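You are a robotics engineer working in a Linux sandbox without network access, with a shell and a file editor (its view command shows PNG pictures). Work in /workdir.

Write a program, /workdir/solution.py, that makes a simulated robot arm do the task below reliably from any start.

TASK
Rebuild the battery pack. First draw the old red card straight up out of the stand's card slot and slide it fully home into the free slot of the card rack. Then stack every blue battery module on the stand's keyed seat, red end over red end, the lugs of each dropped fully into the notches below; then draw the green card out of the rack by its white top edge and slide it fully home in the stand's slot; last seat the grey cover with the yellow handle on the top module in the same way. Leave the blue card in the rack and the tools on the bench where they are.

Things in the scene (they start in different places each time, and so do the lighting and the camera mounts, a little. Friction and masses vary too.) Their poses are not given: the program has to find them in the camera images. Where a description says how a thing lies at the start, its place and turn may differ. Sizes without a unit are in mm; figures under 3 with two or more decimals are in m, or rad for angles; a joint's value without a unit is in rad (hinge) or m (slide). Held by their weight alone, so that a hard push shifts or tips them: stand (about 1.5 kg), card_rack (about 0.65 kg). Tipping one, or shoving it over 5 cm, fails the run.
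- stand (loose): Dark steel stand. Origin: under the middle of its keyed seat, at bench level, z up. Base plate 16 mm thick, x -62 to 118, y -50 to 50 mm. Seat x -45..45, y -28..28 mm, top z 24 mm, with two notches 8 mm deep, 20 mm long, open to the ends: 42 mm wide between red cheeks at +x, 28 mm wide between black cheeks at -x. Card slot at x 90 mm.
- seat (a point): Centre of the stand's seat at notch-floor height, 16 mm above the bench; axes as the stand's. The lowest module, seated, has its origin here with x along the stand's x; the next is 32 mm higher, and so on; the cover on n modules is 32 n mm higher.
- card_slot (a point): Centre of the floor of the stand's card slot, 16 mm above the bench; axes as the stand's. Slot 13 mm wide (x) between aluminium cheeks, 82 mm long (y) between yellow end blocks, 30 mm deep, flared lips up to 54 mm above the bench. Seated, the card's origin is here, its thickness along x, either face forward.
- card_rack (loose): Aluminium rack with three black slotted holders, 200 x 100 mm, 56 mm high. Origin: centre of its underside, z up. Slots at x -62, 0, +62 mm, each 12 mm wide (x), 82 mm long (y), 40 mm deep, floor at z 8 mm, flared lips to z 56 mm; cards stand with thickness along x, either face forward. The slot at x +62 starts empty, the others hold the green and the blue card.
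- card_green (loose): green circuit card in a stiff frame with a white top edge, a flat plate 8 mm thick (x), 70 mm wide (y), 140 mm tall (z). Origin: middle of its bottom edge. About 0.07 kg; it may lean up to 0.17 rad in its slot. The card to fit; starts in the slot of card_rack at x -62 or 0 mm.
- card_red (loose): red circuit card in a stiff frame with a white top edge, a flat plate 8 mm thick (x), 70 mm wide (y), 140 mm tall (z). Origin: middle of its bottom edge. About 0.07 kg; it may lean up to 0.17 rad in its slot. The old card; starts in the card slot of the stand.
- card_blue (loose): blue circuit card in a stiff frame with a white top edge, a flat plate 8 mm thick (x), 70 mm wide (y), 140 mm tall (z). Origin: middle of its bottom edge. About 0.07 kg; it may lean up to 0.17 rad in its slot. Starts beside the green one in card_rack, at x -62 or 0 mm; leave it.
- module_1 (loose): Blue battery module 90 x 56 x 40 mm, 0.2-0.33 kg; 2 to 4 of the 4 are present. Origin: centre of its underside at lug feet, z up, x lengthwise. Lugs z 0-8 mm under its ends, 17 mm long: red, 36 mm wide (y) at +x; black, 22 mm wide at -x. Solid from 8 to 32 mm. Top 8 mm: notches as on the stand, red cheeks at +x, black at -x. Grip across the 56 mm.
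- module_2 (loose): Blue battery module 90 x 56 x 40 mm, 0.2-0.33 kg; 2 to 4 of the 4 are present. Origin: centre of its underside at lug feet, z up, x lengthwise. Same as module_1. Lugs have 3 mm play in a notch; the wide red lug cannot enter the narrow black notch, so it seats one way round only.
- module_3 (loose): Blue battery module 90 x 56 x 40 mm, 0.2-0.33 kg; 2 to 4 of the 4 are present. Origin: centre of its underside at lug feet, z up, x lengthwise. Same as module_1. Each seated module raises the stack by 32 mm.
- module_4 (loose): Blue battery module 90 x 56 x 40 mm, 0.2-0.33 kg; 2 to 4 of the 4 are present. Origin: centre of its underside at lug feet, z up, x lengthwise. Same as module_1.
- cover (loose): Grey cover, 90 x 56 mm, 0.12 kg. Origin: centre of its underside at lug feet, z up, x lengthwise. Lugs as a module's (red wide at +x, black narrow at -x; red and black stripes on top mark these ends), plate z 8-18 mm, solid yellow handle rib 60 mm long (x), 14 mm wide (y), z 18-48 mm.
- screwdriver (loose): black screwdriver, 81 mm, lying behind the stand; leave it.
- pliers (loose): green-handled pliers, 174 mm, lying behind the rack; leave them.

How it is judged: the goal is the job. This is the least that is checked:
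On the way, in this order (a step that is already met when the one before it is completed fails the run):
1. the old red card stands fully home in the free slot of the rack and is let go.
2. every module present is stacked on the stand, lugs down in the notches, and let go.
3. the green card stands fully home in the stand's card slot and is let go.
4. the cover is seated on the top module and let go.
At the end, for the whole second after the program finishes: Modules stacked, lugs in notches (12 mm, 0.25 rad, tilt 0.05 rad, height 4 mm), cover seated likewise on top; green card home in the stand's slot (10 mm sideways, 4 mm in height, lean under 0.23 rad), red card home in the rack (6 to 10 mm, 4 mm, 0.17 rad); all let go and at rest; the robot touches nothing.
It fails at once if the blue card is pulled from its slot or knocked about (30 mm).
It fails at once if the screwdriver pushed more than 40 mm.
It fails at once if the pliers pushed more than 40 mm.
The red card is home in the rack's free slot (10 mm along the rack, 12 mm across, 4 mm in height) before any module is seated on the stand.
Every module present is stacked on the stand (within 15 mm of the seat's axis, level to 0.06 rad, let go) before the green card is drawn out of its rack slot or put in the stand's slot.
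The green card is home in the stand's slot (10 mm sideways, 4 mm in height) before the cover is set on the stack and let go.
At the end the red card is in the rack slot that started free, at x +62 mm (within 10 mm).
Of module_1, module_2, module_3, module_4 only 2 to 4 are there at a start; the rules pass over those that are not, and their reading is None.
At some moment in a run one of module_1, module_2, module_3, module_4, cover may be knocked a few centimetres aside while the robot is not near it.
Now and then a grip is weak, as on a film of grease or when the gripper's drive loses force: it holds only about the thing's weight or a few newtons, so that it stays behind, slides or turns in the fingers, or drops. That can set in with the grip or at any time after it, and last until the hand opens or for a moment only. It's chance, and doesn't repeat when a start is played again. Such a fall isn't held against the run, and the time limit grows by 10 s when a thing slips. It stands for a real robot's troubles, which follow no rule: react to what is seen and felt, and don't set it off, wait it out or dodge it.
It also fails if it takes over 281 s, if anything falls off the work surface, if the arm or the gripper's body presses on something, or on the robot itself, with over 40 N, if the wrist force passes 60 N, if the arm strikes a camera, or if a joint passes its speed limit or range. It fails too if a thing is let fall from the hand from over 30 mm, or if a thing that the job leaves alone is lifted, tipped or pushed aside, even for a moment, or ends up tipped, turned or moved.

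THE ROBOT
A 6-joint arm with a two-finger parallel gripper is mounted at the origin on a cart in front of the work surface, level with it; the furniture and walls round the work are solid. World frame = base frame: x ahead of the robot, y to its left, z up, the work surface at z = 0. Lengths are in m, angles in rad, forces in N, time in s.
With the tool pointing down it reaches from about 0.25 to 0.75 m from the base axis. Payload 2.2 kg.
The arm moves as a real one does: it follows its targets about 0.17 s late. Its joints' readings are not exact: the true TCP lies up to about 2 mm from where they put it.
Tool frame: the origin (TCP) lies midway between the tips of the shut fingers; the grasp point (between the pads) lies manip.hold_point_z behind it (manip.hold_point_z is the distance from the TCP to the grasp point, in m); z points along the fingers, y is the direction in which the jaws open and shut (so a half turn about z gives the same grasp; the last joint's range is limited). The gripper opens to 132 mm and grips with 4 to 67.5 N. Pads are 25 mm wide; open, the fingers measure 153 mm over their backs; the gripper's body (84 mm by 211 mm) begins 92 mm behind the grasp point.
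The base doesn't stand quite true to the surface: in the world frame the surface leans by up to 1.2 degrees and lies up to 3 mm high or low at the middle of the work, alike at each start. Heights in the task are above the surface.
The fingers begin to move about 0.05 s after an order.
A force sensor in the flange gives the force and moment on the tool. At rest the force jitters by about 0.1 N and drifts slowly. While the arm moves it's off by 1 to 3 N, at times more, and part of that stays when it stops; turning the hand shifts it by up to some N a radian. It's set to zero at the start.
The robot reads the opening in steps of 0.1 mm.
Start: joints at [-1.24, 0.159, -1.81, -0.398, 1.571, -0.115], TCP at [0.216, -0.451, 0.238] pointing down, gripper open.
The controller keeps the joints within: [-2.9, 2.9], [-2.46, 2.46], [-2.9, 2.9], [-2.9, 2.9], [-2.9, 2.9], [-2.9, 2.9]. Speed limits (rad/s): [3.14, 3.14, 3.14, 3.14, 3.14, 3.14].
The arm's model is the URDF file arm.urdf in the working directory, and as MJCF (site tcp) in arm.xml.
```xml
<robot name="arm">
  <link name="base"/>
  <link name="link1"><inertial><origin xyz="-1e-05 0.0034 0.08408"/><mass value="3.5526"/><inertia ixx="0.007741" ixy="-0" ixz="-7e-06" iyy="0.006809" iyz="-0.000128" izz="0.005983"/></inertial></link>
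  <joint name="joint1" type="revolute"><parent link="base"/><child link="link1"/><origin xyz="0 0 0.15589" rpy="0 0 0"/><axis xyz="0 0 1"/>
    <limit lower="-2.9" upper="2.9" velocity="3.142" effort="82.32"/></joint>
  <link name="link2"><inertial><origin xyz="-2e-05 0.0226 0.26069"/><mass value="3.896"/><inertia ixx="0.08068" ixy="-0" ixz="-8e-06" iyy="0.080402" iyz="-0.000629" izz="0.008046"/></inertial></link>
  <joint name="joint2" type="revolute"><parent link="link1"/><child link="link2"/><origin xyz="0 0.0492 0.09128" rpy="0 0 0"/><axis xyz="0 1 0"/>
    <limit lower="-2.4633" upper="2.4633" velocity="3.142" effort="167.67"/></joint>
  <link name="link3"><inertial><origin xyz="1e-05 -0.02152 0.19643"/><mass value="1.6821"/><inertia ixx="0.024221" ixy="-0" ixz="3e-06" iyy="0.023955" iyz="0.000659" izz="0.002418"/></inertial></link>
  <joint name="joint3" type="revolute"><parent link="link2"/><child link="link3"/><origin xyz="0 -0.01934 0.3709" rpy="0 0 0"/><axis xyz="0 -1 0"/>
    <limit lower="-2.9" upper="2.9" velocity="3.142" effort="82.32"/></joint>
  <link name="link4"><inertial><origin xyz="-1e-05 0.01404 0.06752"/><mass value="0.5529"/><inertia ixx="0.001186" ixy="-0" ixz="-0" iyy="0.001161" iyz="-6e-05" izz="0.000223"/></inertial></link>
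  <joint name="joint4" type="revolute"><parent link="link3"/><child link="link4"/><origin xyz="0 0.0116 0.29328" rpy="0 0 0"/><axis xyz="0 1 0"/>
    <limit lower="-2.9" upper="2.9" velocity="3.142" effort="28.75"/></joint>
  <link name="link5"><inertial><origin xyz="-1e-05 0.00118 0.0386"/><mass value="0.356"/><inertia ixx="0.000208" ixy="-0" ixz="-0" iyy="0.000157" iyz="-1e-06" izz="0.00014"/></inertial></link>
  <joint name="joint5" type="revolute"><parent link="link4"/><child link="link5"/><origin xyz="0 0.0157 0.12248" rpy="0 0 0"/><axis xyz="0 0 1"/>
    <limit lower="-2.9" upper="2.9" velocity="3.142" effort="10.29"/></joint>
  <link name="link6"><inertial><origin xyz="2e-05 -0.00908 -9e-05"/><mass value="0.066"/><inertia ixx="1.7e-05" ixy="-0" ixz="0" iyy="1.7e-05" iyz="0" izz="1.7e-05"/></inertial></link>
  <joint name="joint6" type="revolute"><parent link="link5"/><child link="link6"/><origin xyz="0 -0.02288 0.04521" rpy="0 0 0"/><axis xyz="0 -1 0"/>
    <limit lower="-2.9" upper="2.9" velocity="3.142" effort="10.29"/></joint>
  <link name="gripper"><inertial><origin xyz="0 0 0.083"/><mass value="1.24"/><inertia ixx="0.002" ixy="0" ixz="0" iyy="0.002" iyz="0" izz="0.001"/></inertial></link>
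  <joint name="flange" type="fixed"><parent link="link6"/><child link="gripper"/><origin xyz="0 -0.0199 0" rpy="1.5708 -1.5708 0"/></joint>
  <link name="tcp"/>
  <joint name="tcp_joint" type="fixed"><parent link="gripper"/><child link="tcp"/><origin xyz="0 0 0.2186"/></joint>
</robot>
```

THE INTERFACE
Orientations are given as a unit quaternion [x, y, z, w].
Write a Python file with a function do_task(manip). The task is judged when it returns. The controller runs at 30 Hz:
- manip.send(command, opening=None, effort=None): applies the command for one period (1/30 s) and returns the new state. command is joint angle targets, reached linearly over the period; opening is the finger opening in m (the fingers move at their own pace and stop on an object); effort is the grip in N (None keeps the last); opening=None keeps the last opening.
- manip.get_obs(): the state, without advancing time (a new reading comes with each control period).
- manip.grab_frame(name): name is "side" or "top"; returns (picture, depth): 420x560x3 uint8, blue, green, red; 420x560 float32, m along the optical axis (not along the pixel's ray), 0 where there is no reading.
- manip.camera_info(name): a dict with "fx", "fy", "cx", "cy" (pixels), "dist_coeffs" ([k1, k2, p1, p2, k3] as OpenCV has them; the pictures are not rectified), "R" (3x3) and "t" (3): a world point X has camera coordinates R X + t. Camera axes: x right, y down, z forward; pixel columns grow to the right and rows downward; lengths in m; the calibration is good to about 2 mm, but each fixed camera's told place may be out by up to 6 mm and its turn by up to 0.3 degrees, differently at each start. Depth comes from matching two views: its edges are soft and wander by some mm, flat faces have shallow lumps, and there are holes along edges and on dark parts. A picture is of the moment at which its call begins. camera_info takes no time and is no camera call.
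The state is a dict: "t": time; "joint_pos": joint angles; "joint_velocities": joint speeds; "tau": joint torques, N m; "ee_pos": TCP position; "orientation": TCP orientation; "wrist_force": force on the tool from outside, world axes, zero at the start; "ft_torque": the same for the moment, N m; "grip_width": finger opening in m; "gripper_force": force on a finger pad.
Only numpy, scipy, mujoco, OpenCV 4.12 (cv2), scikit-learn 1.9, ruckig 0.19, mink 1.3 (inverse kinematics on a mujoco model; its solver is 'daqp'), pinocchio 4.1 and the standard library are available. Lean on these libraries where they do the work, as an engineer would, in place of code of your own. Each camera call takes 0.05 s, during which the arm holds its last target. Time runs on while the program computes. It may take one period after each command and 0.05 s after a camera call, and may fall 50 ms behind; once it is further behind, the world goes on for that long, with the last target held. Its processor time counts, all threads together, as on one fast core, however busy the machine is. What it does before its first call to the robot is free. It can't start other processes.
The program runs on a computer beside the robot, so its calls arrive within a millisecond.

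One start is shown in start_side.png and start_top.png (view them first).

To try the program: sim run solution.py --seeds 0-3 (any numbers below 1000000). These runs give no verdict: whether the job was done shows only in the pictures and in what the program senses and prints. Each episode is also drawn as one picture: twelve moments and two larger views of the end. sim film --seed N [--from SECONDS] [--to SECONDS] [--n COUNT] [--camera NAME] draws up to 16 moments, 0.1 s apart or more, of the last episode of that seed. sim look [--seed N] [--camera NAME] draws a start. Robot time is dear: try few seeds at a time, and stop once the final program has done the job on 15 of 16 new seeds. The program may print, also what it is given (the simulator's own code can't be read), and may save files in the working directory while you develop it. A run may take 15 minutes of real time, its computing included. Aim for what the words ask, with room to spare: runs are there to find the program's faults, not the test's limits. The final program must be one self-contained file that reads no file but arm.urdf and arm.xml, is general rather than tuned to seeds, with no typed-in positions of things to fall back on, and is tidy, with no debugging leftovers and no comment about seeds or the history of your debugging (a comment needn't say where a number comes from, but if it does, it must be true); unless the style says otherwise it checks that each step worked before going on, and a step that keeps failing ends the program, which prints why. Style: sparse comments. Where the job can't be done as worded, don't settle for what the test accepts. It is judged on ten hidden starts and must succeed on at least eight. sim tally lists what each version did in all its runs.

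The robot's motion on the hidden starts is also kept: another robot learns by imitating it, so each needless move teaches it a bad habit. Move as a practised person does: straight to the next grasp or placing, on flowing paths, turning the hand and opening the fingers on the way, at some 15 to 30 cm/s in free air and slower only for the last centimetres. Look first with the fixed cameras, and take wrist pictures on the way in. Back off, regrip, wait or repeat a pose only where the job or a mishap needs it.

View /workdir/start_side.png

View /workdir/start_top.png

```bash
cd /workdir; ls -la; cat arm.xml; sim --help; nproc; python -V
```

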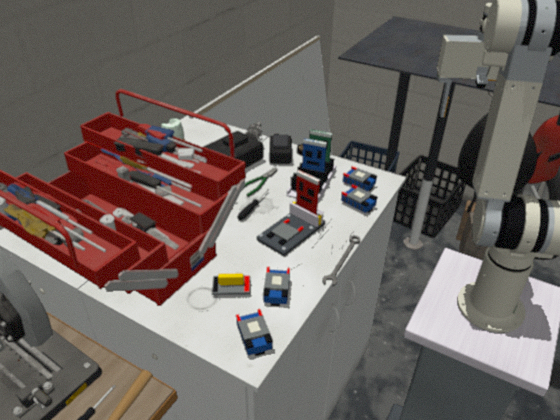

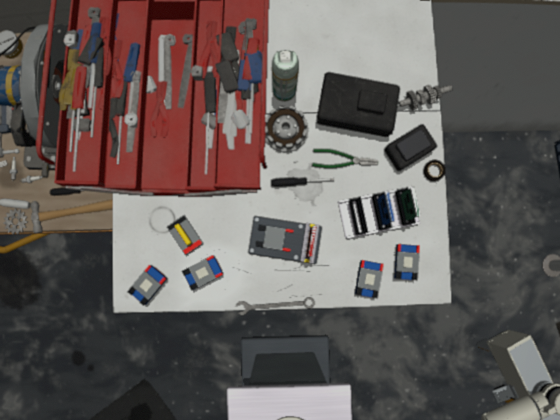

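```text
total 724
drwxr-xr-x  3 agent agent   4096 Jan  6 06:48 .
drwxr-xr-x 23 root  root    4096 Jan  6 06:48 ..
-rw-r--r--  1 agent agent   3021 Jan  1  1970 arm.urdf
-rw-r--r--  1 agent agent   2059 Jan  1  1970 arm.xml
drwxr-xr-x  2 agent agent   4096 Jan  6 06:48 pics
-rw-r--r--  1 agent agent 425344 Jan  1  1970 start_side.png
-rw-r--r--  1 agent agent 291489 Jan  1  1970 start_top.png
<mujoco model="arm">
  <compiler angle="radian" eulerseq="XYZ"/>
  <worldbody>
    <body name="link1" pos="0 0 0.15589" euler="0 0 0">
      <joint name="joint1" axis="0 0 1" range="-2.9 2.9" armature="1.7"/>
      <inertial pos="-1e-05 0.0034 0.08408" mass="3.5526" fullinertia="0.007741 0.006809 0.005983 -0 -7e-06 -0.000128"/>
      <body name="link2" pos="0 0.0492 0.09128" euler="0 0 0">
        <joint name="joint2" axis="0 1 0" range="-2.4633 2.4633" armature="4.17"/>
        <inertial pos="-2e-05 0.0226 0.26069" mass="3.896" fullinertia="0.08068 0.080402 0.008046 -0 -8e-06 -0.000629"/>
        <body name="link3" pos="0 -0.01934 0.3709" euler="0 0 0">
          <joint name="joint3" axis="0 -1 0" range="-2.9 2.9" armature="1.51"/>
          <inertial pos="1e-05 -0.02152 0.19643" mass="1.6821" fullinertia="0.024221 0.023955 0.002418 -0 3e-06 0.000659"/>
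          <body name="link4" pos="0 0.0116 0.29328" euler="0 0 0">
            <joint name="joint4" axis="0 1 0" range="-2.9 2.9" armature="0.213"/>
            <inertial pos="-1e-05 0.01404 0.06752" mass="0.5529" fullinertia="0.001186 0.001161 0.000223 -0 -0 -6e-05"/>
            <body name="link5" pos="0 0.0157 0.12248" euler="0 0 0">
              <joint name="joint5" axis="0 0 1" range="-2.9 2.9" armature="0.0499"/>
              <inertial pos="-1e-05 0.00118 0.0386" mass="0.356" fullinertia="0.000208 0.000157 0.00014 -0 -0 -1e-06"/>
              <body name="link6" pos="0 -0.02288 0.04521" euler="0 0 0">
                <joint name="joint6" axis="0 -1 0" range="-2.9 2.9" armature="0.04"/>
                <inertial pos="2e-05 -0.00908 -9e-05" mass="0.066" fullinertia="1.7e-05 1.7e-05 1.7e-05 -0 0 0"/>
                <body name="gripper" pos="0 -0.0199 0" euler="1.5708 -1.5708 0">
                  <inertial pos="0 0 0.083" mass="1.24" diaginertia="0.002 0.002 0.001"/>
                  <site name="tcp" pos="0 0 0.2186"/>
                </body>
              </body>
            </body>
          </body>
        </body>
      </body>
    </body>
  </worldbody>
</mujoco>usage: sim [-h] {run,look,film,tally} ...

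positional arguments:
  {run,look,film,tally}

options:
  -h, --help            show this help message and exit
4
Python 3.13.15
```

```bash
cd /workdir; sim run --help; sim look --help; sim film --help; sim tally; ls pics
cat > probe.py <<'E'
import numpy as np, pickle, time, os
def do_task(manip):
    print([a for a in dir(manip) if not a.startswith('_')], manip.hold_point_z)
    o=manip.get_obs(); print(o)
    d={'obs':o}
    for n in ('top','side'):
        d[n+'_info']=manip.camera_info(n)
        d[n]=[manip.grab_frame(n) for _ in range(4)]
    print(d['top_info'],d['side_info'])
    os.makedirs('data',exist_ok=True)
    pickle.dump(d,open('data/s_%d.pkl'%int(time.time()*1000),'wb'))
E
sim run probe.py --seeds 0-1; ls data pics
```

```text
usage: sim run [-h] [--seeds SEEDS] [--film] program

positional arguments:
  program

options:
  -h, --help     show this help message and exit
  --seeds SEEDS
  --film
usage: sim look [-h] [--seed SEED] [--camera CAMERA]

options:
  -h, --help       show this help message and exit
  --seed SEED
  --camera CAMERA
usage: sim film [-h] [--seed SEED] [--from START] [--to STOP] [--n N]
                [--camera CAMERA]

options:
  -h, --help       show this help message and exit
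  --seed SEED
  --from START
  --to STOP
  --n N
  --camera CAMERA
no runs yet
seed 0: ran (1.7 s)
  peaks (forces smoothed over 0.04 s; joint_speed as a share of its limit): {'wrist_N': 0.18, 'joint_speed': 0.0}
  printed:
    ['MotionError', 'camera_info', 'get_obs', 'grab_frame', 'hold_point_z', 'send'] 0.0115
    {'t': 0.0, 'joint_pos': array([-1.23959144,  0.1594631 , -1.8105986 , -0.39712503,  1.57080729,
           -0.11460312]), 'joint_velocities': array([ 2.04649604e-03, -1.10245785e-03, -3.34992734e-03, -1.03790285e-03,
           -3.18363459e-03,  8.01769656e-05]), 'tau': array([-9.21057962e-02, -2.29218083e+01,  1.63926198e+01, -3.01783570e+00,
           -2.12649711e-02,  1.74289491e-02]), 'ee_pos': array([ 0.2154239 , -0.45067903,  0.23761582]), 'orientation': array([ 8.45927127e-01, -5.33297432e-01, -8.30651818e-04, -6.74771962e-04]), 'wrist_force': array([0., 0., 0.]), 'ft_torque': array([-4.69020839e-05, -6.59927304e-04,  3.99196889e-04]), 'gripper_force': 0.0, 'grip_width': 0.132375}
    {'fx': 530.6166740676855, 'fy': 530.6166740676855, 'cx': 276.957071453444, 'cy': 218.7088620566651, 'dist_coeffs': array([-0.14663993,  0.        ,  0.        ,  0.        ,  0.        ]), 'R': array([[ 0.00265489, -0.99998944,  0.00375093],
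           [-0.99670432, -0.00295024, -0.0810666 ],
           [ 0.08107681, -0.00352335, -0.99670163]]), 't': array([0.02435881, 0.58021279, 1.3116527 ])} {'fx': 491.13777488564756, 'fy': 491.13777488564756, 'cx': 272.7437652942097, 'cy': 212.956013672033, 'dist_coeffs': array([-0.04128741,  0.        ,  0.        ,  0.        ,  0.        ]), 'R': array([[-0.86742075, -0.49716455, -0.02021523],
           [-0.2867342 ,  0.53265303, -0.79628151],
           [ 0.40665064, -0.68491471, -0.60458837]]), 't': array([0.48372633, 0.19506789, 1.12645889])}
seed 1: ran (1.7 s)
  peaks (forces smoothed over 0.04 s; joint_speed as a share of its limit): {'wrist_N': 0.18, 'joint_speed': 0.0}
  printed:
    ['MotionError', 'camera_info', 'get_obs', 'grab_frame', 'hold_point_z', 'send'] 0.0115
    {'t': 0.0, 'joint_pos': array([-1.23958992,  0.15946449, -1.81060072, -0.39712654,  1.57080772,
           -0.1145991 ]), 'joint_velocities': array([-0.00053353,  0.00071628, -0.00279965,  0.0003596 ,  0.00399577,
            0.00333557]), 'tau': array([ -0.08260915, -22.97923447,  16.41429449,  -3.01133211,
             0.02712785,   0.04069315]), 'ee_pos': array([ 0.21542456, -0.45067827,  0.23761445]), 'orientation': array([ 8.45926458e-01, -5.33298490e-01, -8.31298819e-04, -6.75563857e-04]), 'wrist_force': array([0., 0., 0.]), 'ft_torque': array([0.00764893, 0.00509899, 0.0028822 ]), 'gripper_force': 0.0, 'grip_width': 0.132375}
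    {'fx': 530.6166740676855, 'fy': 530.6166740676855, 'cx': 276.957071453444, 'cy': 218.7088620566651, 'dist_coeffs': array([-0.14663993,  0.        ,  0.        ,  0.        ,  0.        ]), 'R': array([[-0.01937199, -0.99978347,  0.00759846],
           [-0.99821326,  0.01891079, -0.05668035],
           [ 0.05652439, -0.00868289, -0.99836346]]), 't': array([0.01886879, 0.54700174, 1.32110919])} {'fx': 491.13777488564756, 'fy': 491.13777488564756, 'cx': 272.7437652942097, 'cy': 212.956013672033, 'dist_coeffs': array([-0.04128741,  0.        ,  0.        ,  0.        ,  0.        ]), 'R': array([[-0.87652779, -0.48114355, -0.01413953],
           [-0.28819892,  0.54810374, -0.78519021],
           [ 0.38553914, -0.68416604, -0.61909321]]), 't': array([0.48214631, 0.19226556, 1.14965941])}
2 run
data:
s_1799218155224.pkl
s_1799218155247.pkl

pics:
```

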